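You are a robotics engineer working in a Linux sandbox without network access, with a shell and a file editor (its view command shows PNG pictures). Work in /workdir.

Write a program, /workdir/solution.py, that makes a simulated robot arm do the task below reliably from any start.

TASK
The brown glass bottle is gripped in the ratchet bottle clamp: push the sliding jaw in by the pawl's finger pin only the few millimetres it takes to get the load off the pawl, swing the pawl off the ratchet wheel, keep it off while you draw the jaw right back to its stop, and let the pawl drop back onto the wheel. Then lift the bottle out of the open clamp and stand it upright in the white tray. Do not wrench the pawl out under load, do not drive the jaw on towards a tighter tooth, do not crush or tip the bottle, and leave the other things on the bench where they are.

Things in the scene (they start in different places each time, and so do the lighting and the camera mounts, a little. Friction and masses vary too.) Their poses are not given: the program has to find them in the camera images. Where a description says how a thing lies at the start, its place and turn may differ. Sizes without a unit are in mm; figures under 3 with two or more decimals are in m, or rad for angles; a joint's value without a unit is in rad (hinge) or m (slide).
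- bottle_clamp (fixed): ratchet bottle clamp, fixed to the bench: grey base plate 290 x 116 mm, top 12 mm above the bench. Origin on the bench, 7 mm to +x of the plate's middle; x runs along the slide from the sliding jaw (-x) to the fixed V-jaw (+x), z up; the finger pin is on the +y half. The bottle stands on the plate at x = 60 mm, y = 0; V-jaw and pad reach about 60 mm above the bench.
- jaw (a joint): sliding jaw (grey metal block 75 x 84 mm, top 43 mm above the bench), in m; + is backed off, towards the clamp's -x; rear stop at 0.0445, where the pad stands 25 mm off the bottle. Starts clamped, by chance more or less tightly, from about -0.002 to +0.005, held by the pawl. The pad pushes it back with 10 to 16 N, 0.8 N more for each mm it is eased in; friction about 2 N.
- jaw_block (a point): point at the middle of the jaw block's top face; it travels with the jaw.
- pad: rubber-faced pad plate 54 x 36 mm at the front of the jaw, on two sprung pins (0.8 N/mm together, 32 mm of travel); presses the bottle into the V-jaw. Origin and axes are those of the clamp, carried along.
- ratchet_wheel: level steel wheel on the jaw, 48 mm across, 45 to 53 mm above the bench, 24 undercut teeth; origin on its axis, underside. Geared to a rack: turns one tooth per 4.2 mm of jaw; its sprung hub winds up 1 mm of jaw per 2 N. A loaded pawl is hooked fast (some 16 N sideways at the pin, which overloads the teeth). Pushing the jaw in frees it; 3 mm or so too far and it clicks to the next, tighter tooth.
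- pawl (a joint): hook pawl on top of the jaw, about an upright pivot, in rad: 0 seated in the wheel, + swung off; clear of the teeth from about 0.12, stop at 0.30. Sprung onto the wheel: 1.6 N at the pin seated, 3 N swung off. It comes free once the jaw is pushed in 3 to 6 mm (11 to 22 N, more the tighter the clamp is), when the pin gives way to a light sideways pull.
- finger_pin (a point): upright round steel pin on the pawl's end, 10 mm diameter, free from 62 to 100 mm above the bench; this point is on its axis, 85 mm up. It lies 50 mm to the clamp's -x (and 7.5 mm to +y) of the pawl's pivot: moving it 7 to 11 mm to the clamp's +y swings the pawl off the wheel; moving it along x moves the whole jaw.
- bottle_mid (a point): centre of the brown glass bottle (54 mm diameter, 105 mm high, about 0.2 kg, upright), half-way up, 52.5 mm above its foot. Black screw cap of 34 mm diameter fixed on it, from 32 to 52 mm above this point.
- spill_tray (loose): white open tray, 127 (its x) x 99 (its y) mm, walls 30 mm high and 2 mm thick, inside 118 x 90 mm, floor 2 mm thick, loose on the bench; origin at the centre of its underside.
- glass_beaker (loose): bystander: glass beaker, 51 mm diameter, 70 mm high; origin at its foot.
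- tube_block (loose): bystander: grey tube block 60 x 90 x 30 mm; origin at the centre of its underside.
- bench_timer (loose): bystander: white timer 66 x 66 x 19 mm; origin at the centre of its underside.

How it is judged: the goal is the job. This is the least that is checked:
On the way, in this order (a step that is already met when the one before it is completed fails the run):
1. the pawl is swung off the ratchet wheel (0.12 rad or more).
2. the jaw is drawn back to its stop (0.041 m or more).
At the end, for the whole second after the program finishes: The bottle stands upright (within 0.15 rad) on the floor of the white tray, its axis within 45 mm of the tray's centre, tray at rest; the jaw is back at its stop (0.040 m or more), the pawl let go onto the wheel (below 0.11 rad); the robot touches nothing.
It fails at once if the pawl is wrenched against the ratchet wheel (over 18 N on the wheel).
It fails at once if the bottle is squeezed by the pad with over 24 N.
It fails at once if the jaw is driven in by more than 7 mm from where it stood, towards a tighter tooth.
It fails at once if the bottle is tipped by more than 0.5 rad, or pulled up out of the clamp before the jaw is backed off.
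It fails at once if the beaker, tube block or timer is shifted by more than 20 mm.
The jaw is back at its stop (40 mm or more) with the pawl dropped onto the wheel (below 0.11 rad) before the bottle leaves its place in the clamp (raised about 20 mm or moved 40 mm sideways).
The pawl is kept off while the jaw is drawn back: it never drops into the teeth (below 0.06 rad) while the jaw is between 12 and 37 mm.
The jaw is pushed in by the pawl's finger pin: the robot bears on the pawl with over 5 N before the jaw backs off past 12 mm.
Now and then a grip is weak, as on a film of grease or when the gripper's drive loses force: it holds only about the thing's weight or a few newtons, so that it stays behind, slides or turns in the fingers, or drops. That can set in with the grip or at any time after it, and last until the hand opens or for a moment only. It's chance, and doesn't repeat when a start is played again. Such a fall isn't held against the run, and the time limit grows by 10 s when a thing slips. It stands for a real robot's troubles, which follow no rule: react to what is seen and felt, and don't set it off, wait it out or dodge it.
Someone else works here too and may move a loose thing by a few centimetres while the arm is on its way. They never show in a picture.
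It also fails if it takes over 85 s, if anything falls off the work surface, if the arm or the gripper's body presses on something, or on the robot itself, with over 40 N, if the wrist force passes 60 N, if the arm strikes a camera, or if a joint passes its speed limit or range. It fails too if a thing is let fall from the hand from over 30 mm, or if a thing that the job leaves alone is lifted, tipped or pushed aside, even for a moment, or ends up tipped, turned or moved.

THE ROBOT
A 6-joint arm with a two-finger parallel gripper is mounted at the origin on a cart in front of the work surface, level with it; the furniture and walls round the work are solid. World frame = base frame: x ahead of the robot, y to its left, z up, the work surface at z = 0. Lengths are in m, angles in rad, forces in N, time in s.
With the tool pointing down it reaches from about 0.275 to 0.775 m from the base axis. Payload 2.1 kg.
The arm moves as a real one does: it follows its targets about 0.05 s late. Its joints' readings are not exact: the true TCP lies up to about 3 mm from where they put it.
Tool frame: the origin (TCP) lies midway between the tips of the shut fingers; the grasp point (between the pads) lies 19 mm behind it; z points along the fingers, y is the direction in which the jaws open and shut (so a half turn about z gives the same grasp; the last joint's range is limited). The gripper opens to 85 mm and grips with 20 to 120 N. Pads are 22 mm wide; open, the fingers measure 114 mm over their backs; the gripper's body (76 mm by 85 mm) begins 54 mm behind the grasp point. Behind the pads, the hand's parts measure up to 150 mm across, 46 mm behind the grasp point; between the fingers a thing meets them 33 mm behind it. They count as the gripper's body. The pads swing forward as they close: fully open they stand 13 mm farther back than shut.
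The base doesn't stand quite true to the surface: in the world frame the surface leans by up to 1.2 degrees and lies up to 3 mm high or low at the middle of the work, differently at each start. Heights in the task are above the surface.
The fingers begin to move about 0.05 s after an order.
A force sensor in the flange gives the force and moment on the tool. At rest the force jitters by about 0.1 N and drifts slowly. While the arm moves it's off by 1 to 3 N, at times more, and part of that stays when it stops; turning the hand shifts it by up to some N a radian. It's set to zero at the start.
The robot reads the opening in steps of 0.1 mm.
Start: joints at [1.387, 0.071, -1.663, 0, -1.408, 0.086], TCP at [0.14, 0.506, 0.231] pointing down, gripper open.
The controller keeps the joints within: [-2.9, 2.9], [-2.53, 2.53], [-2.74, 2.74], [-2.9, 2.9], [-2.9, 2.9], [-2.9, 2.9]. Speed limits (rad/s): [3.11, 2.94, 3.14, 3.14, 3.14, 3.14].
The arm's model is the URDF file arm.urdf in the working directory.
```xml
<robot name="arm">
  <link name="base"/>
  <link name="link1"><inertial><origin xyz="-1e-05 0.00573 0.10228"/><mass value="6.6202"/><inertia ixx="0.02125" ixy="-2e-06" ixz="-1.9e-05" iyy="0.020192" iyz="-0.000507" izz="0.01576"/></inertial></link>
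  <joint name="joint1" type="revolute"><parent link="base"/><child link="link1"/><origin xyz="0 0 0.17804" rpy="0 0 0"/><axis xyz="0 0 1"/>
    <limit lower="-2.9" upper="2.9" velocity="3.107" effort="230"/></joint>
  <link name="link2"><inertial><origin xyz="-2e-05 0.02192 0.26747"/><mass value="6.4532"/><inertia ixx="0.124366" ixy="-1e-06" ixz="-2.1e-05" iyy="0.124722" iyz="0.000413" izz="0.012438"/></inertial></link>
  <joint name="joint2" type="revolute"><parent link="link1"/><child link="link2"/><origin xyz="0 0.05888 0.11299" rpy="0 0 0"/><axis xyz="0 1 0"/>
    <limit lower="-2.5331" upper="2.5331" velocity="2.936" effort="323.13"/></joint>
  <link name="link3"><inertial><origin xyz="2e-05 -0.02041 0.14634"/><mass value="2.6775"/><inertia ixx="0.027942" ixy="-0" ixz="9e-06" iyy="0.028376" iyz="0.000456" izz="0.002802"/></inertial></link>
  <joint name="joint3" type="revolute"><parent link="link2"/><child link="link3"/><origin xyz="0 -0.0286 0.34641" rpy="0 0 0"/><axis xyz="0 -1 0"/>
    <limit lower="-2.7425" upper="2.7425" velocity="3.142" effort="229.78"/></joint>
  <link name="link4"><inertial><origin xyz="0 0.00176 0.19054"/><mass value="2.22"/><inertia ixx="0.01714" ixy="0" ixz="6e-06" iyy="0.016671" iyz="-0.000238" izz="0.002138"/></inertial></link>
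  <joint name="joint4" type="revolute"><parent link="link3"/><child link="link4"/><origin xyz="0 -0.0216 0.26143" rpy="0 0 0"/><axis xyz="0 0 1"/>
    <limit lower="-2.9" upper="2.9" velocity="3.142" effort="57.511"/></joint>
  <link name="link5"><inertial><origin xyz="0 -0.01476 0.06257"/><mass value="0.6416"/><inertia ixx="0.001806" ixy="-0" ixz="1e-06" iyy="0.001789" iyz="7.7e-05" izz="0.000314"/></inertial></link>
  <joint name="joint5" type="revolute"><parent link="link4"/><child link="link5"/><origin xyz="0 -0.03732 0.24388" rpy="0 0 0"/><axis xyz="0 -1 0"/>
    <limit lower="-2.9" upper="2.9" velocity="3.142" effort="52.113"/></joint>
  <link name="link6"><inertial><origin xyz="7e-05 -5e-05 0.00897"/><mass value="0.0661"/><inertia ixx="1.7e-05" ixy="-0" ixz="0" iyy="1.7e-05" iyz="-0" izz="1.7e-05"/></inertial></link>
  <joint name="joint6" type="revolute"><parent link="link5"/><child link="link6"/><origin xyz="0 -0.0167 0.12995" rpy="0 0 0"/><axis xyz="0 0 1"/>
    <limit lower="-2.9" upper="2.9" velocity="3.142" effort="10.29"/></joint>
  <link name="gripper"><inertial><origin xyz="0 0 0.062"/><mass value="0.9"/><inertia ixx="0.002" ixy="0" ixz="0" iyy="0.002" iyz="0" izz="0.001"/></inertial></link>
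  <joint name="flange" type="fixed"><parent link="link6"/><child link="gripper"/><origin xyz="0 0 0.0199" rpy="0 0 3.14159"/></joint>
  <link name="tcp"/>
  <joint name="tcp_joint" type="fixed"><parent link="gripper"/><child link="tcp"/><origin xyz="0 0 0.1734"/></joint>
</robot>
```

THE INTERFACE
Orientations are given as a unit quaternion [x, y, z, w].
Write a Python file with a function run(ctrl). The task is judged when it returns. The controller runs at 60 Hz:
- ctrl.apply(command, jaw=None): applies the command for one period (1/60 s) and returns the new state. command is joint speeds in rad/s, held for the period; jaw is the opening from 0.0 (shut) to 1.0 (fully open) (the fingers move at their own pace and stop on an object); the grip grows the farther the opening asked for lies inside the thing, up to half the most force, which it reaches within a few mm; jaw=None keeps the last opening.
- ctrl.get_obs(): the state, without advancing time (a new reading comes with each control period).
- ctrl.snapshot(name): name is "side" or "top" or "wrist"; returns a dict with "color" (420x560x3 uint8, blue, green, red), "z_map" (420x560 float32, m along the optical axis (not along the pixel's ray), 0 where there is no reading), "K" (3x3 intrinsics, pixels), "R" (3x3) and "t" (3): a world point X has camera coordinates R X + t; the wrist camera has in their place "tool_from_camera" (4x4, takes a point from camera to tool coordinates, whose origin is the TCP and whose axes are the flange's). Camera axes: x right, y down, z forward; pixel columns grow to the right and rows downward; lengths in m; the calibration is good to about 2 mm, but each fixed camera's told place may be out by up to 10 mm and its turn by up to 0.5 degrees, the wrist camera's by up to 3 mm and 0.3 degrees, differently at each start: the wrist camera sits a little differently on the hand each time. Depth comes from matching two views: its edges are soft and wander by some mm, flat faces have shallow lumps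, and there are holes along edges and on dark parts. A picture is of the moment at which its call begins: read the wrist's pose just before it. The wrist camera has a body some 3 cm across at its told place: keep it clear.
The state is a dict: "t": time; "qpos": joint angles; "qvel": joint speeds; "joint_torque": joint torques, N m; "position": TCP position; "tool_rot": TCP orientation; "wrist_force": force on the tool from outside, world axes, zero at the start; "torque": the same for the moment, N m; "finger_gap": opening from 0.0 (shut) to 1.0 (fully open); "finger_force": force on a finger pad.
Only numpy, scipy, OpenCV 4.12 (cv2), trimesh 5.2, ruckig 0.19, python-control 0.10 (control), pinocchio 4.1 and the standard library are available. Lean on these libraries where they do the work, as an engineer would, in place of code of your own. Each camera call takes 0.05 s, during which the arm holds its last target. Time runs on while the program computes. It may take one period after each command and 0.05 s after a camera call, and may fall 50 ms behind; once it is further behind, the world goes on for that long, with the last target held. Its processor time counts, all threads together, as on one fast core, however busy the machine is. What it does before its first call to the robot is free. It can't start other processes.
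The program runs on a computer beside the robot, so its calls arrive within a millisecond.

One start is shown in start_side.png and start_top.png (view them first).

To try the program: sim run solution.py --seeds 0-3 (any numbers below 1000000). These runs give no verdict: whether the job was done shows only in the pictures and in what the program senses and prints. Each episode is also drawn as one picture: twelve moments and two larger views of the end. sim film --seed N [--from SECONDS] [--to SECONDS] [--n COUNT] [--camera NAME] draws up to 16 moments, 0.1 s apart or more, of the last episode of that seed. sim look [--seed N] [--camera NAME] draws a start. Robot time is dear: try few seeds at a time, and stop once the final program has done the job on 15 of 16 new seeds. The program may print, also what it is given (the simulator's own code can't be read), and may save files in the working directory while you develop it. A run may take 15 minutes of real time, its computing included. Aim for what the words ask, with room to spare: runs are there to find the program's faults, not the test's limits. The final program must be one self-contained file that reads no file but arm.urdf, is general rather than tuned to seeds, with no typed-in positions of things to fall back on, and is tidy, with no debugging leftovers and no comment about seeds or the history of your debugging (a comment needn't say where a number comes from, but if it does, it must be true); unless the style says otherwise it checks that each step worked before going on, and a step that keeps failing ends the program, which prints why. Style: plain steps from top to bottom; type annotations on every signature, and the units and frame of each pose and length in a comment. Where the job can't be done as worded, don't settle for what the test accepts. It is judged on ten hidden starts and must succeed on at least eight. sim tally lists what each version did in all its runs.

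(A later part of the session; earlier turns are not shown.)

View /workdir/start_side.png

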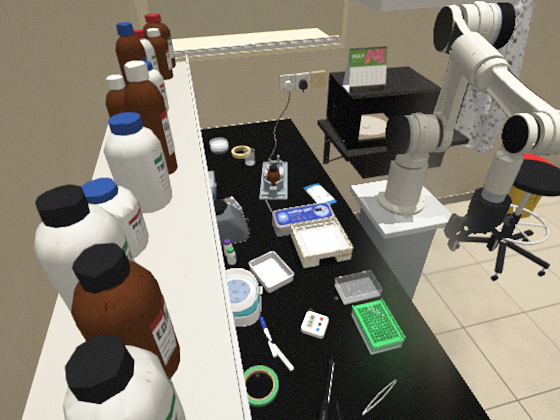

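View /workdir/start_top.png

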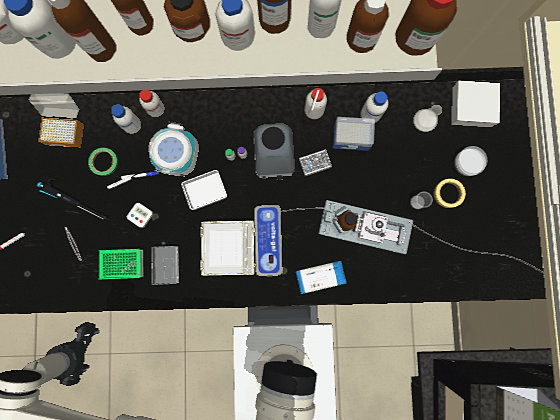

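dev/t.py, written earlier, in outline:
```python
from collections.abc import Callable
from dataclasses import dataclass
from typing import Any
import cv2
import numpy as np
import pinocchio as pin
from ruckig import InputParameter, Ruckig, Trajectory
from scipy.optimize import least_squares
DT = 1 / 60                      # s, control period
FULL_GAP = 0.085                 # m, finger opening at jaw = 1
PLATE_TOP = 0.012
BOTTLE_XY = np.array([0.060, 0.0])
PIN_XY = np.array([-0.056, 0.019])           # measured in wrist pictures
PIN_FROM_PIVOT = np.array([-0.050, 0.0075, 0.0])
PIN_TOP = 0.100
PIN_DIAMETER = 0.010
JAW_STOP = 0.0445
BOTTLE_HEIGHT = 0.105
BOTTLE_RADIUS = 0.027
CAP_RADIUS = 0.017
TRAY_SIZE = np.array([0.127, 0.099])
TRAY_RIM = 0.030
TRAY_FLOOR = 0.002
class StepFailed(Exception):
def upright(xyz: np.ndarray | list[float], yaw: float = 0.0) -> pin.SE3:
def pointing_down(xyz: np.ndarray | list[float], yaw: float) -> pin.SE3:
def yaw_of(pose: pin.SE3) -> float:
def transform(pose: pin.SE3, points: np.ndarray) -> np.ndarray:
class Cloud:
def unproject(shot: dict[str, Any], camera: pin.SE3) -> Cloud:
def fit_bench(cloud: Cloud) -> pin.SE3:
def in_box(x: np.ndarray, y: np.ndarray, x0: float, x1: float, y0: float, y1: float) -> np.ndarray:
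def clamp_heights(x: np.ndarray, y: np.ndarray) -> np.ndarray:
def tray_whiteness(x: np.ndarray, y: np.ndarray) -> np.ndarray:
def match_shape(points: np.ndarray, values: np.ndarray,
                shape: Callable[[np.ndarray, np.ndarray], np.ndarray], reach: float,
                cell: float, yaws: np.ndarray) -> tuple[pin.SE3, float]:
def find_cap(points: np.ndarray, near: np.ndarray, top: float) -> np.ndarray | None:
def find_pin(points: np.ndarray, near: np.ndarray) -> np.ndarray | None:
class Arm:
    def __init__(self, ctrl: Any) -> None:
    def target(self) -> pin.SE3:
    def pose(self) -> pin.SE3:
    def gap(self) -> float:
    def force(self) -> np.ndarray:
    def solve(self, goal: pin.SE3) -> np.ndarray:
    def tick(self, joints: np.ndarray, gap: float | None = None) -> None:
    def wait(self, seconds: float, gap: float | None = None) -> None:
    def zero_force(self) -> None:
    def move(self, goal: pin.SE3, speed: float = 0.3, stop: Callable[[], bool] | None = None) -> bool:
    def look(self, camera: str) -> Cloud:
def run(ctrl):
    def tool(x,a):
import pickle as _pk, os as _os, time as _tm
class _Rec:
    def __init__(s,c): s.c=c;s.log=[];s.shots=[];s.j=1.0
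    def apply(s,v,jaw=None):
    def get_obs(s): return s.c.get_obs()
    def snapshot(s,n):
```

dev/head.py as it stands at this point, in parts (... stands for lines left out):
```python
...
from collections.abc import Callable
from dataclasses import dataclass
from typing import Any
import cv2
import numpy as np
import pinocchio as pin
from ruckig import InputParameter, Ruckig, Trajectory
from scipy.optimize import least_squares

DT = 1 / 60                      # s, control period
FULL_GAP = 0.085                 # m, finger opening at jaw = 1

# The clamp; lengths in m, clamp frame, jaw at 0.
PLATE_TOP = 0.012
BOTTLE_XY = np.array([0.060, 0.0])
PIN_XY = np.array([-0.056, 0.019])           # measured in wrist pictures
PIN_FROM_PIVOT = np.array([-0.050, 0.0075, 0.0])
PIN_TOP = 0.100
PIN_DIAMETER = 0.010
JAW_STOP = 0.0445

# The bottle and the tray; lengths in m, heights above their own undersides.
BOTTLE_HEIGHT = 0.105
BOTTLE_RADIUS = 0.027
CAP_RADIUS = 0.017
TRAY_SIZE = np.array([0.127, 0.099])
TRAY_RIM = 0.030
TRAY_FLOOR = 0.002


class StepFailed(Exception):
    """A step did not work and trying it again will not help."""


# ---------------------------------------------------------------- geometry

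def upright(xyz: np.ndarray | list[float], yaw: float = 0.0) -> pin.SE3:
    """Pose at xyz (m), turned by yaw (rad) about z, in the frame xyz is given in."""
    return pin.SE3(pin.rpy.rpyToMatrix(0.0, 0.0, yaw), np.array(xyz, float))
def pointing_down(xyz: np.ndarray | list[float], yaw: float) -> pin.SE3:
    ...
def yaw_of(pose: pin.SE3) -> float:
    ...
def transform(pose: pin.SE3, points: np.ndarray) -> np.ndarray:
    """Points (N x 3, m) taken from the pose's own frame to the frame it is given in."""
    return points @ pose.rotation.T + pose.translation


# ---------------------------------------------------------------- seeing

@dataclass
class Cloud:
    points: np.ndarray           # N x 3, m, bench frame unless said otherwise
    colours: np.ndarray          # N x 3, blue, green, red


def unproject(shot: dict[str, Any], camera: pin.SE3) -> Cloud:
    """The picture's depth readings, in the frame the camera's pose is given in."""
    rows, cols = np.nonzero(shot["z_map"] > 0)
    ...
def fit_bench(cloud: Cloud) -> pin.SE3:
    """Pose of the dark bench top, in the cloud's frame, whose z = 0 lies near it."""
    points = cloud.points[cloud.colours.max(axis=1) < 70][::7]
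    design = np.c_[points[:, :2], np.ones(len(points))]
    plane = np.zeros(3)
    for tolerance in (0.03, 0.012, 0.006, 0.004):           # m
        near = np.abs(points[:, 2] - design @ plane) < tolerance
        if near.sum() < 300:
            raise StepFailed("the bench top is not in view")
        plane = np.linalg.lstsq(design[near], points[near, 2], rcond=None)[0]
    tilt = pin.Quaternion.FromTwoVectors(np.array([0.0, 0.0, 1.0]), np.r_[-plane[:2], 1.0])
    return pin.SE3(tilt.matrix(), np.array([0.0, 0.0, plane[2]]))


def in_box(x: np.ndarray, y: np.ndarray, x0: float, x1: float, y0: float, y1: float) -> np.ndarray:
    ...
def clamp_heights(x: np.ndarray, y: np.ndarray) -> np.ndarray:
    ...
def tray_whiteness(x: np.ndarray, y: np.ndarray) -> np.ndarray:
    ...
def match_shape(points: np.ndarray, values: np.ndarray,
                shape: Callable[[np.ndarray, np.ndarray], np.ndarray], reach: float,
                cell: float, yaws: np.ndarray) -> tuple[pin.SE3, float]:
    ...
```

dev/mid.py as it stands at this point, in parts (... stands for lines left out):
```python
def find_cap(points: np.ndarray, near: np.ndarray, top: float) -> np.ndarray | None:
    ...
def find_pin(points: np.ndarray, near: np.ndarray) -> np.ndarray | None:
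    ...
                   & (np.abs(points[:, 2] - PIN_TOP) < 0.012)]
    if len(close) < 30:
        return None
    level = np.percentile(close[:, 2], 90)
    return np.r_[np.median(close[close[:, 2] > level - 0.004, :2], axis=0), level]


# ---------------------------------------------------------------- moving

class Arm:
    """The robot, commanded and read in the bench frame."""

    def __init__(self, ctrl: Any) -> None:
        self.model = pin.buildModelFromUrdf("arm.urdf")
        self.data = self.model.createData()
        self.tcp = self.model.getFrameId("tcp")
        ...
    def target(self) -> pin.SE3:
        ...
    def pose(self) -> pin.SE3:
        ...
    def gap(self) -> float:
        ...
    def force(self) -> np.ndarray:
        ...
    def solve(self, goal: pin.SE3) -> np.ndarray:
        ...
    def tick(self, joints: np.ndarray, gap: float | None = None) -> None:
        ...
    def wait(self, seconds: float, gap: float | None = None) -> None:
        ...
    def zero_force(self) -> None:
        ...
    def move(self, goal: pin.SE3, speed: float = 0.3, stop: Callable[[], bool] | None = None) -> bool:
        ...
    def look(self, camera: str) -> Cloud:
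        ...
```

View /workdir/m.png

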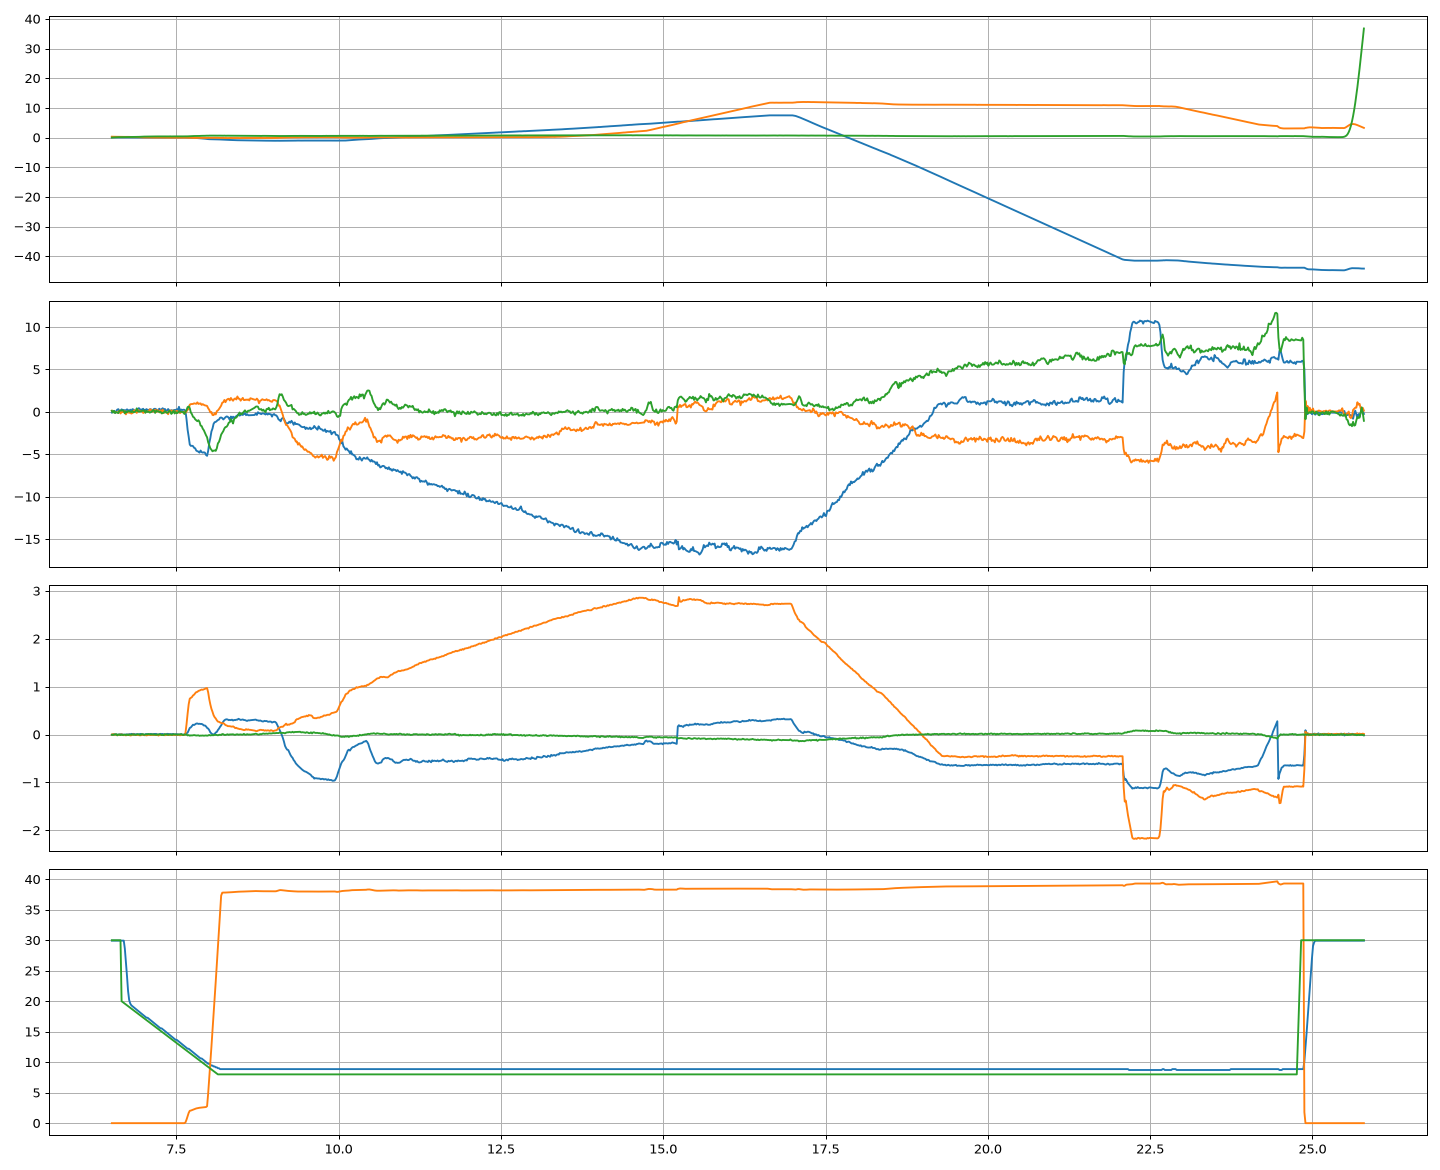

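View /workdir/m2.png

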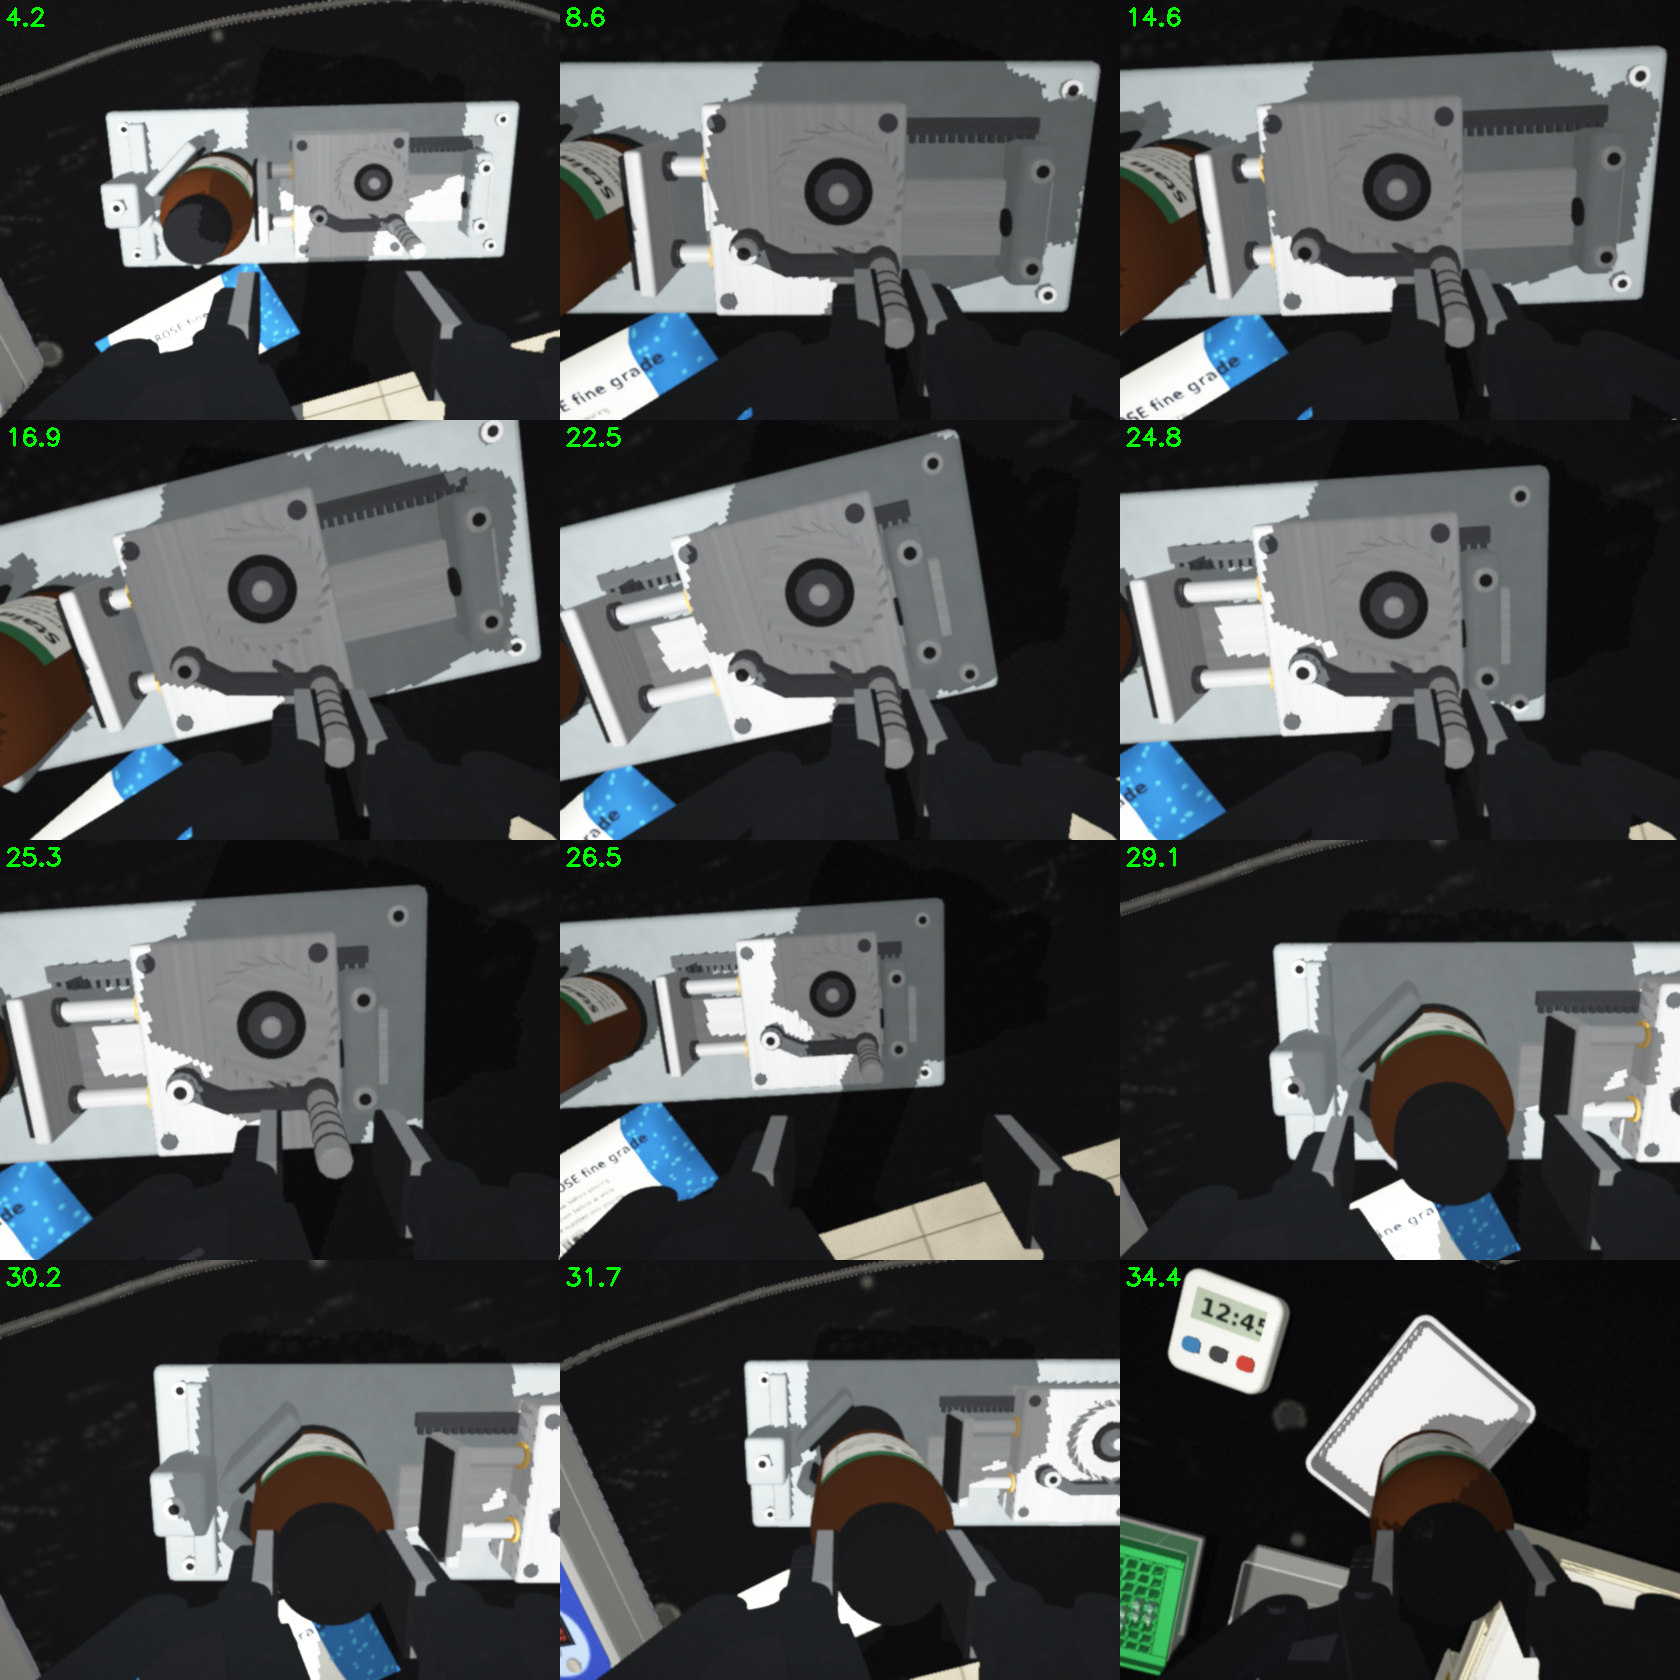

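```bash
cd /workdir/dev; cat > a4.py <<'E'
from t import *
import pickle,glob
log,shots,N=pickle.load(open('logs/23575817.pkl','rb'));F=pin.SE3(N['F'])
ims=[]
for n,o,s in shots[3:]:
    tool=F.inverse()*pin.SE3(pin.Quaternion(o['tool_rot']).matrix(),o['position']);cam=tool*pin.SE3(s['tool_from_camera'])
    c=unproject(s,cam);P=c.points;dark=c.colours.max(1)<75
    k=dark&(abs(P[:,2]-.056)<.006)&(P[:,1]<-.015)&(P[:,1]>-.045)&(P[:,0]<.045)&(P[:,0]>-.06)
    k2=dark&(abs(P[:,2]-.031)<.005)&(P[:,0]<-.055)&(P[:,0]>-.075)&(P[:,1]<-.025)&(P[:,1]>-.05)
    Q=transform(tool.inverse(),P)
    k3=(abs(Q[:,1])<.003)&(abs(Q[:,0])<.02)&(abs(Q[:,2]+.028)<.006)
    capk=(abs(Q[:,1])<.012)&(abs(Q[:,0])<.022)&(Q[:,2]>-.04)&(Q[:,2]<.03)
    print(round(o['t'],1),(tool.translation*1e3).round(1),'hub',(P[k].mean(0)*1e3).round(1),'screw',(P[k2].mean(0)*1e3).round(1),'pin',k3.sum(),(np.median(Q[k3],0)*1e3).round(1),'cap',capk.sum(),(np.median(Q[capk],0)*1e3).round(1), find_cap(Q*[1,1,-1],np.zeros(2),.018))
    im=np.zeros((300,300,3),np.uint8);k=(abs(Q[:,1])<.003)&(abs(Q[:,0])<.05)&(abs(Q[:,2])<.05);im[(Q[k,2]*3000+150).astype(int),(Q[k,0]*3000+150).astype(int)]=255;ims.append(im)
cv2.imwrite('../m.png',np.vstack([np.hstack(ims[i:i+4]) for i in (0,4,8)]))
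for name,fn in dict(b130=lambda m:m>130,b100=lambda m:m>100,b170=lambda m:m>170,c=lambda m:np.clip(m/200,0,1)).items():
  out=[]
  for f in sorted(glob.glob('tops/*')):
    s0=pickle.load(open(f,'rb'))
    c=unproject(s0,pin.SE3(s0['R'],s0['t']).inverse());B=fit_bench(c);P=transform(B.inverse(),c.points)
    r=np.linalg.norm(P[:,:2],axis=1);k=(P[:,2]>-.02)&(P[:,2]<.2)&(r<.9)&(r>.2)
    w=fn(c.colours.min(1))*(P[:,2]<.04)*1.
    T,e=match_shape(P[k],w[k],tray_whiteness,.11,.004,np.radians(np.arange(0,180,10)))
    k2=k&(np.linalg.norm(P[:,:2]-T.translation[:2],axis=1)>.08)
    T2,e2=match_shape(P[k2],w[k2],tray_whiteness,.11,.004,np.radians(np.arange(0,180,10)))
    u=transform(T.inverse(),P);u2=transform(T2.inverse(),P)
    rim=lambda u:np.percentile(u[abs(np.maximum(abs(u[:,0])-.0635,abs(u[:,1])-.0495)+.003)<.005,2],60)-np.median(u[np.hypot(u[:,0],u[:,1])<.025,2])
    out.append((e,e2,rim(u)*1e3,rim(u2)*1e3))
  print(name);print(np.array(out).T.round(2))
E
python a4.py 2>/dev/null
```

View /workdir/m.png

```text
4.2 [ 60.6 -22.7 199.2] hub [ 15.4 -28.5  55.6] screw [nan nan nan] pin 0 [nan nan nan] cap 0 [nan nan nan] None
8.6 [-1.  -0.1 72.2] hub [ 14.1 -29.1  56.3] screw [nan nan nan] pin 762 [  2.1   0.2 -28.7] cap 9334 [  5.8   0.9 -15.1] None
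14.6 [ 4.5  2.1 72.4] hub [ 18.7 -29.   56.2] screw [nan nan nan] pin 729 [  2.2   0.4 -28.4] cap 9280 [  5.9   1.  -14.3] None
16.9 [ 7.5 11.8 72.3] hub [ 19.  -28.9  56.3] screw [nan nan nan] pin 710 [  2.    0.4 -28.4] cap 9683 [  5.9   1.3 -12.3] None
22.5 [-41.5  10.6  72. ] hub [-28.6 -29.5  56.6] screw [nan nan nan] pin 797 [  2.1   0.1 -29.1] cap 9584 [  6.    1.  -13.7] None
24.8 [-43.9   3.1  72.1] hub [-29.  -29.2  56.6] screw [-56.2 -45.   29.1] pin 782 [  2.1   0.2 -29. ] cap 9446 [  5.8   1.  -15. ] None
25.3 [-44.7   3.3  71.7] hub [-28.8 -29.6  56.6] screw [nan nan nan] pin 877 [  5.4  -0.1 -29.1] cap 6166 [ 6.8 -2.3 16.9] None
26.5 [-44.6   2.9 151.9] hub [-28.1 -29.2  56.5] screw [nan nan nan] pin 0 [nan nan nan] cap 0 [nan nan nan] None
29.1 [117.2 -17.2  97.7] hub [nan nan nan] screw [nan nan nan] pin 0 [nan nan nan] cap 9745 [  8.1  -0.1 -18.6] None
30.2 [117.2 -17.9  98.4] hub [nan nan nan] screw [nan nan nan] pin 0 [nan nan nan] cap 9860 [  8.3  -0.3 -17.9] None
31.7 [117.2 -17.7 178.4] hub [-22.6 -28.8  55. ] screw [nan nan nan] pin 0 [nan nan nan] cap 9740 [  8.4   0.1 -17.8] None
34.4 [635.3  23.8 180.4] hub [nan nan nan] screw [nan nan nan] pin 0 [nan nan nan] cap 9526 [  9.   -0.  -17.7] None
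b130
[[  0.16   0.17   0.11   0.14   0.14   0.16   0.18   0.19   0.13   0.15
    0.13   0.15]
 [  0.32   0.32   0.31   0.33   0.35   0.35   0.31   0.32   0.31   0.35
    0.34   0.34]
 [  7.42   9.65   8.41  12.81   8.72  10.14  12.33  11.79   7.1    9.39
    7.04   9.54]
 [ -7.43   5.43   3.26 -13.06  -7.64  -7.34 -11.2  -11.59   1.75  -7.95
   -6.4  -13.84]]
b100
[[ 0.15  0.15  0.1   0.15  0.13  0.15  0.17  0.17  0.12  0.11  0.13  0.14]
 [ 0.26  0.26  0.28  0.23  0.22  0.29  0.26  0.27  0.26  0.25  0.25  0.28]
 [ 7.42  9.65  8.41 12.81  8.72 10.14 12.33 11.79  7.1   9.39  7.04  9.54]
 [ 7.03  5.43  3.26  5.25  5.86  2.1   6.68  3.15  1.75  6.56 10.48  8.79]]
b170
[[  0.2    0.21   0.15   0.17   0.17   0.18   0.19   0.19   0.28   0.17
    0.15   0.16]
 [  0.36   0.36   0.38   0.37   0.36   0.38   0.35   0.35   0.41   0.39
    0.37   0.38]
 [  7.31   5.62   8.41  12.81   8.72   9.31  12.33  11.79   7.1    9.4
    7.04   9.54]
 [ -7.58  -8.59  -9.64 -13.06  -7.48  -7.29  -7.65  -4.82  -6.64  -7.52
   -6.07  -6.53]]
c
[[  0.11   0.12   0.09   0.1    0.1    0.14   0.14   0.12   0.09   0.13
    0.09   0.1 ]
 [  0.24   0.24   0.22   0.25   0.24   0.23   0.24   0.24   0.24   0.24
    0.26   0.25]
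 [  7.42   9.65   8.41  12.81   8.72  10.14  12.33  11.79   7.1    9.39
    7.04   9.54]
 [  5.99   5.43   3.26   4.43   5.86  -6.22 -11.2  -11.72   2.2   -8.56
   -7.52 -13.84]]
```

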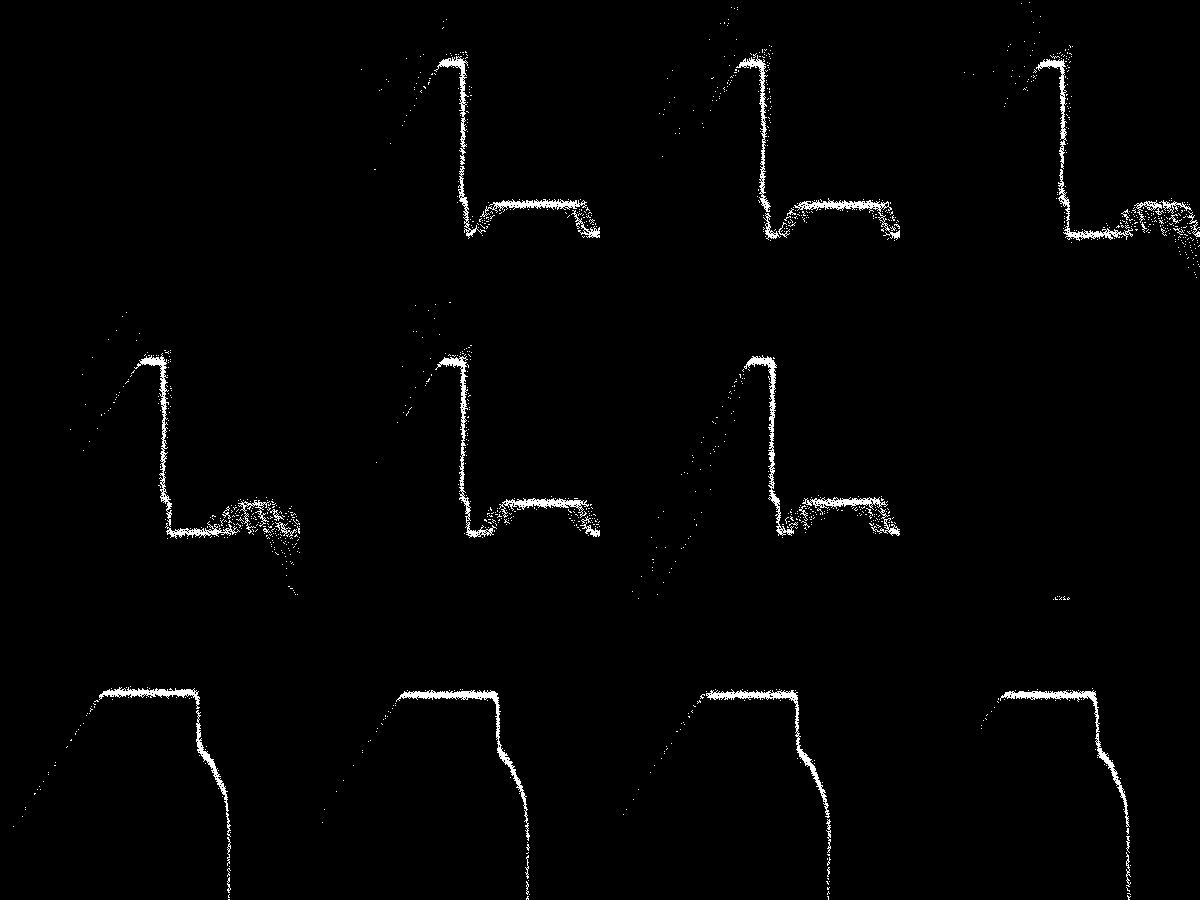

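```bash
cd /workdir; python - <<'E'
s=open('dev/head.py').read()
s=s.replace("PIN_XY = np.array([-0.056, 0.019])           # measured in wrist pictures","PIN_XY = np.array([-0.055, 0.0175])          # measured in wrist pictures")
s=s.replace("points = cloud.points[cloud.colours.max(axis=1) < 70][::7]","""points, brightness = cloud.points[::7], cloud.colours[::7].max(axis=1)
    low = np.abs(points[:, 2]) < 0.03
    if low.sum() < 600:
        raise StepFailed("the bench top is not in view")
    points = points[low & (brightness <= max(60, np.percentile(brightness[low], 40)))]""")
s=s.replace("""        if near.sum() < 300:
            raise StepFailed("the bench top is not in view")
""","")
s=s.replace('''class StepFailed(Exception):
    """A step did not work and trying it again will not help."""
''','''# How the job is done.
PIN_GRIP_HEIGHT = 0.072          # m, TCP above the bench while it holds the pin
CAP_GRIP_DEPTH = 0.019           # m, TCP below the cap's top while it holds the bottle
SIDE_PULL = 3.5                  # N, light pull on the pin that tells when the pawl is free
MAX_PUSH = 0.0062                # m, farthest the jaw is pushed in
PAWL_OFF = 0.22                  # rad, where the pawl is held while the jaw is drawn back
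YIELD = 0.001                    # m/s per N, how the hand gives way to force
TRIES = 4


class StepFailed(Exception):
    """A step did not work and trying it again will not help."""


class TryAgain(Exception):
    """A step did not work, but may after letting go and looking again."""
''')
open('dev/head.py','w').write(s)
s=open('dev/mid.py').read()
s=s.replace('''

# ---------------------------------------------------------------- moving''','''

def find_clamp(cloud: Cloud) -> pin.SE3:
    """Rough pose (bench frame) of the clamp in a view of the whole bench."""
    clamp, misfit = match_shape(cloud.points, cloud.points[:, 2], clamp_heights,
                                0.18, 0.005, np.radians(np.arange(0, 360, 6)))
    if misfit > 0.33:
        raise StepFailed("the clamp is not to be seen")
    return clamp


def find_tray(cloud: Cloud, cell: float) -> pin.SE3:
    """Pose (bench frame) of the low white patch most like the tray, to about cell (m)."""
    whiteness = np.clip(cloud.colours.min(axis=1) / 200, 0, 1) * (cloud.points[:, 2] < TRAY_RIM + 0.01)
    return match_shape(cloud.points, whiteness, tray_whiteness, 0.11, cell,
                       np.radians(np.arange(0, 180, 6)))[0]


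def fit_tray_rim(cloud: Cloud, rough: pin.SE3) -> pin.SE3 | None:
    """Pose (bench frame) of the tray from its rim, close up; None if it has no rim there."""
    def off_rim(place: np.ndarray, points: np.ndarray) -> np.ndarray:
        local = transform(upright([*place[:2], 0.0], place[2]).inverse(), points)
        return (np.abs(local[:, :2]) - (TRAY_SIZE / 2 - 0.002)).max(axis=1)

    place = np.r_[rough.translation[:2], yaw_of(rough)]
    rim = cloud.points[(np.abs(cloud.points[:, 2] - TRAY_RIM + 0.003) < 0.007)
                       & (cloud.colours.min(axis=1) > 70)]
    rim = rim[np.abs(off_rim(place, rim)) < 0.012]
    if len(rim) < 200:
        return None
    fit = least_squares(off_rim, place, args=(rim,), loss="soft_l1", f_scale=0.002)
    if np.median(np.abs(fit.fun)) > 0.003:
        return None
    return upright([*fit.x[:2], 0.0], fit.x[2])


# ---------------------------------------------------------------- moving''')
s+='''
    def held(self) -> np.ndarray:
        """Upper corner, on the camera's side, of what is between the fingers: (x, z), m, tool frame."""
        points = self.look("wrist").points
        x, y, z = transform(self.pose().inverse(), points).T
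        between = (np.abs(y) < 0.0025) & in_box(x, z, -0.025, 0.03, -0.04, 0.012)
        if between.sum() < 100:
            raise TryAgain("nothing is to be seen between the fingers")
        top = np.percentile(z[between], 5)
        side = between & (z > top + 0.004) & (z < top + 0.016)
        if side.sum() < 20:
            raise TryAgain("what was held has slid out of the fingers")
        return np.array([np.median(x[side]), top])

    def grip(self, width: float) -> None:
        """Close on a thing of a width (m), giving way so that it is not pushed about."""
        self.zero_force()
        pose, gap = self.target(), self.gap()
        across = pose.rotation[:, 1].copy()
        for _ in range(round(5.0 / DT)):
            force = self.force() @ across
            pose.translation += across * np.clip(YIELD * force, -0.005, 0.005) * DT
            squeezing = self.state["finger_force"] > 10
            gap -= (0.02 if squeezing else 0.009 * np.clip(1 - abs(force) / 3, 0.1, 1)) * DT
            self.tick(self.solve(pose), max(gap, 0.0))
            if gap < width - 0.008:
                break
        for _ in range(round(0.4 / DT)):
            pose.translation += np.clip(YIELD * self.force(), -0.005, 0.005) * DT
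            self.tick(self.solve(pose))
        if abs(self.gap() - width) > 0.004:
            raise TryAgain(f"the fingers closed to {self.gap():.4f} m, not to {width} m")
'''
open('dev/mid.py','w').write(s)
E
cat > dev/tail.py <<'E'


def outward(xyz: np.ndarray, yaw: float) -> float:
    """Of yaw and its half turn (rad), the one that points away from the base at xyz (m)."""
    return yaw if np.cos(yaw - np.arctan2(xyz[1], xyz[0])) > 0 else yaw + np.pi


def report(arm: Arm, text: str) -> None:
    """Print a line of progress."""
    print(f"{arm.state['t']:5.1f} s  {text}")


# ---------------------------------------------------------------- the clamp

class PinHold:
    """The hand on the finger pin, steered by the jaw's travel and the pawl's swing."""

    def __init__(self, arm: Arm, clamp: pin.SE3) -> None:
        self.arm = arm
        self.axes = clamp.rotation.copy()
        self.start = arm.target()                                    # bench frame
        self.seat = pin.SE3(self.axes, arm.pose().translation)       # pin as gripped, bench frame
        self.corner = arm.held()                                     # m, tool frame
        self.push = 0.0          # m, commanded jaw travel along the clamp's +x
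        self.swing = 0.0         # rad, commanded turn of the hand about the pawl's pivot
        self.rise = 0.0          # m, given way upwards
        self.slide = 0.0         # m, seen slide of the pin in the fingers along the clamp's y
        self.force = np.zeros(3)                                     # N, smoothed, clamp axes

    def step(self, push_speed: float, swing_speed: float) -> None:
        """One period at a jaw speed (m/s along +x) and a pawl speed (rad/s, + is off)."""
        self.push += push_speed * DT
        self.swing += swing_speed * DT
        self.rise += np.clip(0.3 * YIELD * self.force[2], -0.002, 0.002) * DT
        pivot = pin.SE3(self.axes, self.start.translation - self.axes @ PIN_FROM_PIVOT)
        moved = upright([self.push, 0.0, self.rise], -self.swing)
        self.arm.tick(self.arm.solve(pivot * moved * pivot.inverse() * self.start))
        self.force += 0.5 * (self.axes.T @ self.arm.force() - self.force)

    def measured(self) -> tuple[float, float]:
        """The jaw's travel (m along +x) and the pawl's swing (rad) since the grip."""
        x, y, _ = self.seat.actInv(self.arm.pose().translation) + PIN_FROM_PIVOT
        lever = np.linalg.norm(PIN_FROM_PIVOT)
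        angle = np.arcsin(np.clip((y + self.slide) / lever, -1, 1))
        return x + lever * np.cos(angle), angle - np.arcsin(PIN_FROM_PIVOT[1] / lever)

    def check_slide(self) -> None:
        """Look how far the pin has slid in the fingers."""
        shift = self.arm.held()[0] - self.corner[0]
        self.slide = shift * (self.start.rotation[:, 0] @ self.axes[:, 1])
        if abs(self.slide) > 0.007:
            raise TryAgain("the pin slid in the fingers")


def view_clamp(arm: Arm, clamp: pin.SE3) -> tuple[np.ndarray, np.ndarray]:
    """Look down on the clamp (bench frame); returns the cap's and the pin's top (m, bench frame)."""
    for shift in (-0.02, 0.0, -0.04):                                # m along the clamp
        place = clamp.act(np.array([shift, 0.005, 0.19]))
        arm.move(pointing_down(place, outward(place, yaw_of(clamp) + np.pi / 2)), 0.4)
        arm.wait(0.25, gap=0.026)
        arm.bench = arm.bench * fit_bench(arm.look("wrist"))
        points = arm.look("wrist").points
        cap = find_cap(points, clamp.act(np.r_[BOTTLE_XY, 0])[:2], PLATE_TOP + BOTTLE_HEIGHT)
        finger_pin = find_pin(points, clamp.act(np.r_[PIN_XY - [JAW_STOP / 2, 0], 0])[:2])
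        if cap is not None and finger_pin is not None:
            return cap, finger_pin
    raise StepFailed("the bottle's cap and the finger pin are not to be seen in the clamp")


def clamp_from(cap: np.ndarray, finger_pin: np.ndarray) -> pin.SE3:
    """Pose (bench frame) of the clamp from the cap and the seated pin (m, bench frame)."""
    line = (cap - finger_pin)[:2]
    yaw = np.arctan2(line[1], line[0]) + np.arcsin(PIN_XY[1] / np.linalg.norm(line))
    return upright([*cap[:2], 0.0], yaw) * upright([*-BOTTLE_XY, 0.0])


def jaw_and_pawl(clamp: pin.SE3, finger_pin: np.ndarray) -> tuple[float, float]:
    """Jaw position (m) and pawl angle (rad) that put the pin where it is seen (m, bench frame)."""
    x, y = clamp.actInv(finger_pin)[:2] - PIN_XY
    return -x, y / -PIN_FROM_PIVOT[0]


def grip_pin(arm: Arm, clamp: pin.SE3, finger_pin: np.ndarray) -> PinHold:
    """Take the pin (m, bench frame) from above, the fingers before and behind it on the slide."""
    yaw = outward(finger_pin, yaw_of(clamp) + np.pi / 2)
    arm.move(pointing_down([*finger_pin[:2], PIN_TOP + 0.015], yaw))
    arm.zero_force()
    if not arm.move(pointing_down([*finger_pin[:2], PIN_GRIP_HEIGHT], yaw), 0.06,
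                    lambda: arm.force()[2] > 8):
        raise TryAgain("a finger came down on the pin")
    arm.wait(0.1, gap=0.020)
    arm.grip(PIN_DIAMETER)
    return PinHold(arm, clamp)


def free_pawl(hold: PinHold) -> None:
    """Pull lightly sideways, push the jaw in only while the pawl holds, and swing the pawl off."""
    pull_limit, farthest = SIDE_PULL, 0.0
    for _ in range(round(12.0 / DT)):
        pushed, swung = hold.measured()
        farthest, pull = max(farthest, pushed), -hold.force[1]
        if swung > PAWL_OFF:
            hold.check_slide()
            if abs(hold.slide) > 0.003:
                raise TryAgain("the pin slid in the fingers and the pawl did not come off")
            report(hold.arm, f"pawl off after a push of {farthest * 1000:.1f} mm")
            return
        if swung > 0.13 and pull < 2 * SIDE_PULL:
            hold.step(0.0, 0.15)
            continue
        hooked = pull > SIDE_PULL - 1.2 and swung < 0.10
        room = pushed < MAX_PUSH and -hold.force[0] < 24
        if not room:
            pull_limit = min(pull_limit + 2.0 * DT, 2 * SIDE_PULL)
        hold.step(0.0025 if hooked and room else 0.0, np.clip(0.025 * (pull_limit - pull), -0.1, 0.12))
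    raise TryAgain("the pawl did not come free")


def draw_jaw_back(hold: PinHold, travel: float) -> None:
    """Draw the jaw back until it meets its stop, about travel (m) away, the pawl held off."""
    for tick in range(round(8.0 / DT)):
        pushed, swung = hold.measured()
        left = travel + pushed
        if hold.force[0] > 6.0 or left < -0.006:
            break
        if tick % 20 == 19 and left > 0.006:
            hold.check_slide()
        speed = min(0.004 + 0.05 * tick * DT, 0.02, max(0.004, 2.5 * (left - 0.003)))
        hold.step(-speed, np.clip(3.0 * (PAWL_OFF - swung), -0.2, 0.2))
    if abs(left) > 0.005:
        raise TryAgain(f"the jaw came to rest {left * 1000:.0f} mm from its stop")
    report(hold.arm, f"jaw at its stop after {-pushed * 1000:.1f} mm ({travel * 1000:.1f} expected)")


def lower_pawl(hold: PinHold) -> None:
    """Keep the jaw lightly against its stop and swing the pawl back until the wheel carries it."""
    for _ in range(round(3.0 / DT)):
        swung = hold.measured()[1]
        if swung < 0.02 or (swung < 0.12 and hold.force[1] > -0.5):
            return
        hold.step(np.clip(YIELD * (hold.force[0] - 3.0), -0.001, 0.004), -0.15 if swung > 0.12 else -0.07)


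def ease_off(hold: PinHold) -> None:
    """After a failed try, hand the load back to the pawl gently before letting go."""
    for _ in range(round(2.5 / DT)):
        seated = hold.measured()[1] < 0.04 or hold.swing <= 0
        hold.step(np.clip(YIELD * hold.force[0], -0.006, 0.006) if seated or hold.force[1] > 1 else 0.0,
                  np.clip(-0.025 * (1.0 - hold.force[1]), -0.15, 0.1) if hold.swing > 0 else 0.0)


def open_clamp(arm: Arm, rough: pin.SE3) -> tuple[pin.SE3, np.ndarray]:
    """Open the clamp, roughly placed; returns its pose and the cap's top (m), bench frame."""
    cap, finger_pin = view_clamp(arm, rough)
    clamp = clamp_from(cap, finger_pin)
    for _ in range(TRIES):
        hold = None
        try:
            hold = grip_pin(arm, clamp, finger_pin)
            free_pawl(hold)
            draw_jaw_back(hold, JAW_STOP - jaw_and_pawl(clamp, finger_pin)[0])
            lower_pawl(hold)
        except TryAgain as trouble:
            report(arm, str(trouble))
            if hold is not None:
                ease_off(hold)
        arm.wait(0.3, gap=0.026)
        arm.move(upright([0.0, 0.0, 0.07]) * arm.target())
        cap, finger_pin = view_clamp(arm, clamp)
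        jaw, pawl = jaw_and_pawl(clamp, finger_pin)
        report(arm, f"seen: jaw at {jaw * 1000:.1f} mm, pawl at {pawl:.2f} rad")
        if jaw > JAW_STOP - 0.0035 and pawl < 0.13:
            return clamp, cap
    raise StepFailed("the clamp did not open")


# ---------------------------------------------------------------- the bottle

def view_tray(arm: Arm, near: pin.SE3) -> pin.SE3:
    """Pose (bench frame) of the tray as the wrist camera sees it now, near where it last was."""
    arm.wait(0.2)
    cloud = arm.look("wrist")
    cloud = cloud.where((np.linalg.norm(cloud.points[:, :2] - near.translation[:2], axis=1) < 0.16)
                        & (np.abs(cloud.points[:, 2]) < 0.08))
    tray = fit_tray_rim(cloud, find_tray(cloud, 0.004))
    if tray is None:
        raise StepFailed("the tray is not to be seen")
    return tray


def run(ctrl: Any) -> None:
    cv2.setNumThreads(1)
    arm = Arm(ctrl)
    arm.bench = fit_bench(arm.look("top"))
    scene = arm.look("top")
    reach = np.linalg.norm(scene.points[:, :2], axis=1)
    scene = scene.where((reach > 0.2) & (reach < 0.9) & (scene.points[:, 2] > -0.02) & (scene.points[:, 2] < 0.2))
    clamp, tray = find_clamp(scene), find_tray(scene, 0.004)
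    arm.move(pointing_down([*tray.translation[:2] * 0.93, 0.23], np.arctan2(*tray.translation[1::-1])), 0.45)
    tray = view_tray(arm, tray)
    clamp, cap = open_clamp(arm, clamp)
    NOTE.update(F=(arm.bench*clamp).homogeneous)
    yaw = outward(cap, yaw_of(clamp) + np.pi / 2)
    arm.wait(DT, gap=0.055)
    arm.move(pointing_down(cap + [0, 0, 0.015], yaw))
    arm.move(pointing_down(cap - [0, 0, CAP_GRIP_DEPTH], yaw), 0.08)
    arm.wait(0.15, gap=0.044)
    arm.grip(2 * CAP_RADIUS)
    print(arm.held(), arm.gap())
    lost = lambda: arm.gap() < 0.028
    arm.move(upright(clamp.rotation @ [-0.006, 0, 0.012]) * arm.target(), 0.05, lost)
    print(arm.held(), arm.gap())
    hang = BOTTLE_HEIGHT - CAP_GRIP_DEPTH
    arm.move(pointing_down([*arm.target().translation[:2], hang + 0.085], yaw), 0.15, lost)
    print(arm.held(), arm.gap())
    yaw = np.arctan2(*tray.translation[1::-1])
    arm.move(pointing_down([*tray.translation[:2] * 0.95, hang + 0.085], yaw), 0.25, lost)
    tray2 = view_tray(arm, tray); print(tray2.translation - tray.translation); tray = tray2
    print(arm.held(), arm.gap())
    arm.move(pointing_down([*tray.translation[:2], hang + 0.042], yaw), 0.2, lost)
    tray2 = view_tray(arm, tray); print(tray2.translation - tray.translation); tray = tray2
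    arm.move(pointing_down([*tray.translation[:2], hang + 0.010], yaw), 0.08, lost)
    arm.zero_force()
    arm.move(pointing_down([*tray.translation[:2], hang - 0.006], yaw), 0.012, lambda: arm.force()[2] > 3.5)
    print(arm.pose().translation[2] - hang, arm.force(), arm.held())
    arm.wait(0.4, gap=0.06)
    arm.move(upright([0, 0, 0.1]) * arm.target())
    tray = view_tray(arm, tray)
    print(find_cap(arm.look("wrist").points, tray.translation[:2], 0.107) - tray.translation)
E
python - <<'E'
s=open('/workdir/dev/head.py').read()
s=s.replace('''    colours: np.ndarray          # N x 3, blue, green, red
''','''    colours: np.ndarray          # N x 3, blue, green, red

    def where(self, keep: np.ndarray) -> "Cloud":
        """The part of the cloud that a mask picks."""
        return Cloud(self.points[keep], self.colours[keep])
''')
open('/workdir/dev/head.py','w').write(s)
E
cat dev/head.py dev/mid.py dev/tail.py dev/log.py > dev/t.py; sim run dev/t.py --seeds 1-4
```

```text
seed 1: ran (37.09 s, 0.56 s of it while the program computed)
  peaks (forces smoothed over 0.04 s; joint_speed as a share of its limit): {'wrist_N': 13.26, 'joint_speed': 0.3}
  printed:
     15.7 s  pawl off after a push of 4.0 mm
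     19.9 s  jaw at its stop after 43.2 mm (43.3 expected)
     22.9 s  seen: jaw at 42.7 mm, pawl at 0.09 rad
    [ 0.01484734 -0.01902099] 0.0321148711943794
    [ 0.01518927 -0.01902841] 0.0321148711943794
    [ 0.0147889  -0.01901956] 0.0321148711943794
    [-0.00018958 -0.00057493  0.        ]
    [ 0.01478022 -0.01899671] 0.0321148711943794
    [7.76917459e-04 6.91224572e-05 0.00000000e+00]
    0.00024945889243145614 [ 0.74410546 -0.23325453  6.8879496 ] [ 0.01492488 -0.01900012]
    [-0.00021265  0.00021015  0.10432646]
    /workdir/dev/logs/23909321.pkl
seed 2: ran (38.35 s, 0.48 s of it while the program computed)
  peaks (forces smoothed over 0.04 s; joint_speed as a share of its limit): {'wrist_N': 16.43, 'joint_speed': 0.3}; upsets: ['spill_tray was moved 19 mm at 31.7 s']
  printed:
     16.1 s  pawl off after a push of 6.5 mm
     20.6 s  jaw at its stop after 42.7 mm (42.5 expected)
     24.1 s  seen: jaw at 43.6 mm, pawl at 0.10 rad
    [ 0.01589598 -0.0190969 ] 0.03226018735362997
    [ 0.01586233 -0.01907525] 0.03226018735362997
    [ 0.01593618 -0.01911117] 0.03226018735362997
    [ 0.01661742 -0.00866397  0.        ]
    [ 0.01580197 -0.01901412] 0.03226018735362997
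    [4.99386588e-04 6.63510343e-05 0.00000000e+00]
    0.002121073436843965 [-0.22566791  0.32042889  9.14899923] [ 0.01570516 -0.01910232]
    [-0.00624226 -0.00096831  0.10594589]
    /workdir/dev/logs/23923731.pkl
seed 3: stopped at 34.48 s: the program stopped with an error, or used up its computing time (34.48 s, 0.5 s of it while the program computed)
  peaks (forces smoothed over 0.04 s; joint_speed as a share of its limit): {'wrist_N': 10.23, 'joint_speed': 0.31}; upsets: ['spill_tray was moved 25 mm at 1.8 s']
  printed:
    Traceback (most recent call last):
      File "/workdir/dev/t.py", line 602, in run
        try:_run(r)
            ~~~~^^^
      File "/workdir/dev/t.py", line 585, in run
        print(find_cap(arm.look("wrist").points, tray.translation[:2], 0.107) - tray.translation)
              ~~~~~~~~~~~~~~~~~~~~~~~~~~~~~~~~~~~~~~~~~~~~~~~~~~~~~~~~~~~~~~~~^~~~~~~~~~~~~~~~~~
    TypeError: unsupported operand type(s) for -: 'NoneType' and 'float'
     14.6 s  pawl off after a push of 3.0 mm
     18.6 s  jaw at its stop after 40.7 mm (41.2 expected)
     21.6 s  seen: jaw at 42.6 mm, pawl at 0.09 rad
    [ 0.01658889 -0.01865746] 0.031969555035128806
    [ 0.01678612 -0.01869138] 0.031969555035128806
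    [ 0.01672903 -0.01866652] 0.031969555035128806
    [-0.00036213 -0.00011266  0.        ]
    [ 0.01653064 -0.01866956] 0.031969555035128806
    [ 0.01178298 -0.02997139  0.        ]
    -0.00045998535903513105 [-0.4894273   0.15943037  3.57597963] [ 0.01677128 -0.01871665]
    /workdir/dev/logs/23909846.pkl
seed 4: ran (37.58 s, 0.9 s of it while the program computed)
  peaks (forces smoothed over 0.04 s; joint_speed as a share of its limit): {'wrist_N': 11.19, 'joint_speed': 0.31}
  printed:
     16.6 s  pawl off after a push of 3.9 mm
     20.7 s  jaw at its stop after 40.5 mm (40.3 expected)
     24.1 s  seen: jaw at 43.4 mm, pawl at 0.08 rad
    [ 0.01634105 -0.01872915] 0.03240550351288056
    [ 0.01647999 -0.01870056] 0.03240550351288056
    [ 0.01629965 -0.01870499] 0.03240550351288056
    [ 2.87806964e-04 -9.56864011e-05  0.00000000e+00]
    [ 0.01643369 -0.01870005] 0.03240550351288056
    [ 0.00022594 -0.00042828  0.        ]
    0.0008726050911884026 [-0.25624249  0.02510908  8.91092147] [ 0.01641534 -0.01871402]
    [-0.00296352 -0.00228714  0.10452825]
    /workdir/dev/logs/23924802.pkl
seed 1 drawn, picture: /workdir/pics/film_21_1.png
seed 2 drawn, picture: /workdir/pics/film_21_2.png
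seed 3 drawn, picture: /workdir/pics/film_21_3.png
seed 4 drawn, picture: /workdir/pics/film_21_4.png
4 run
```

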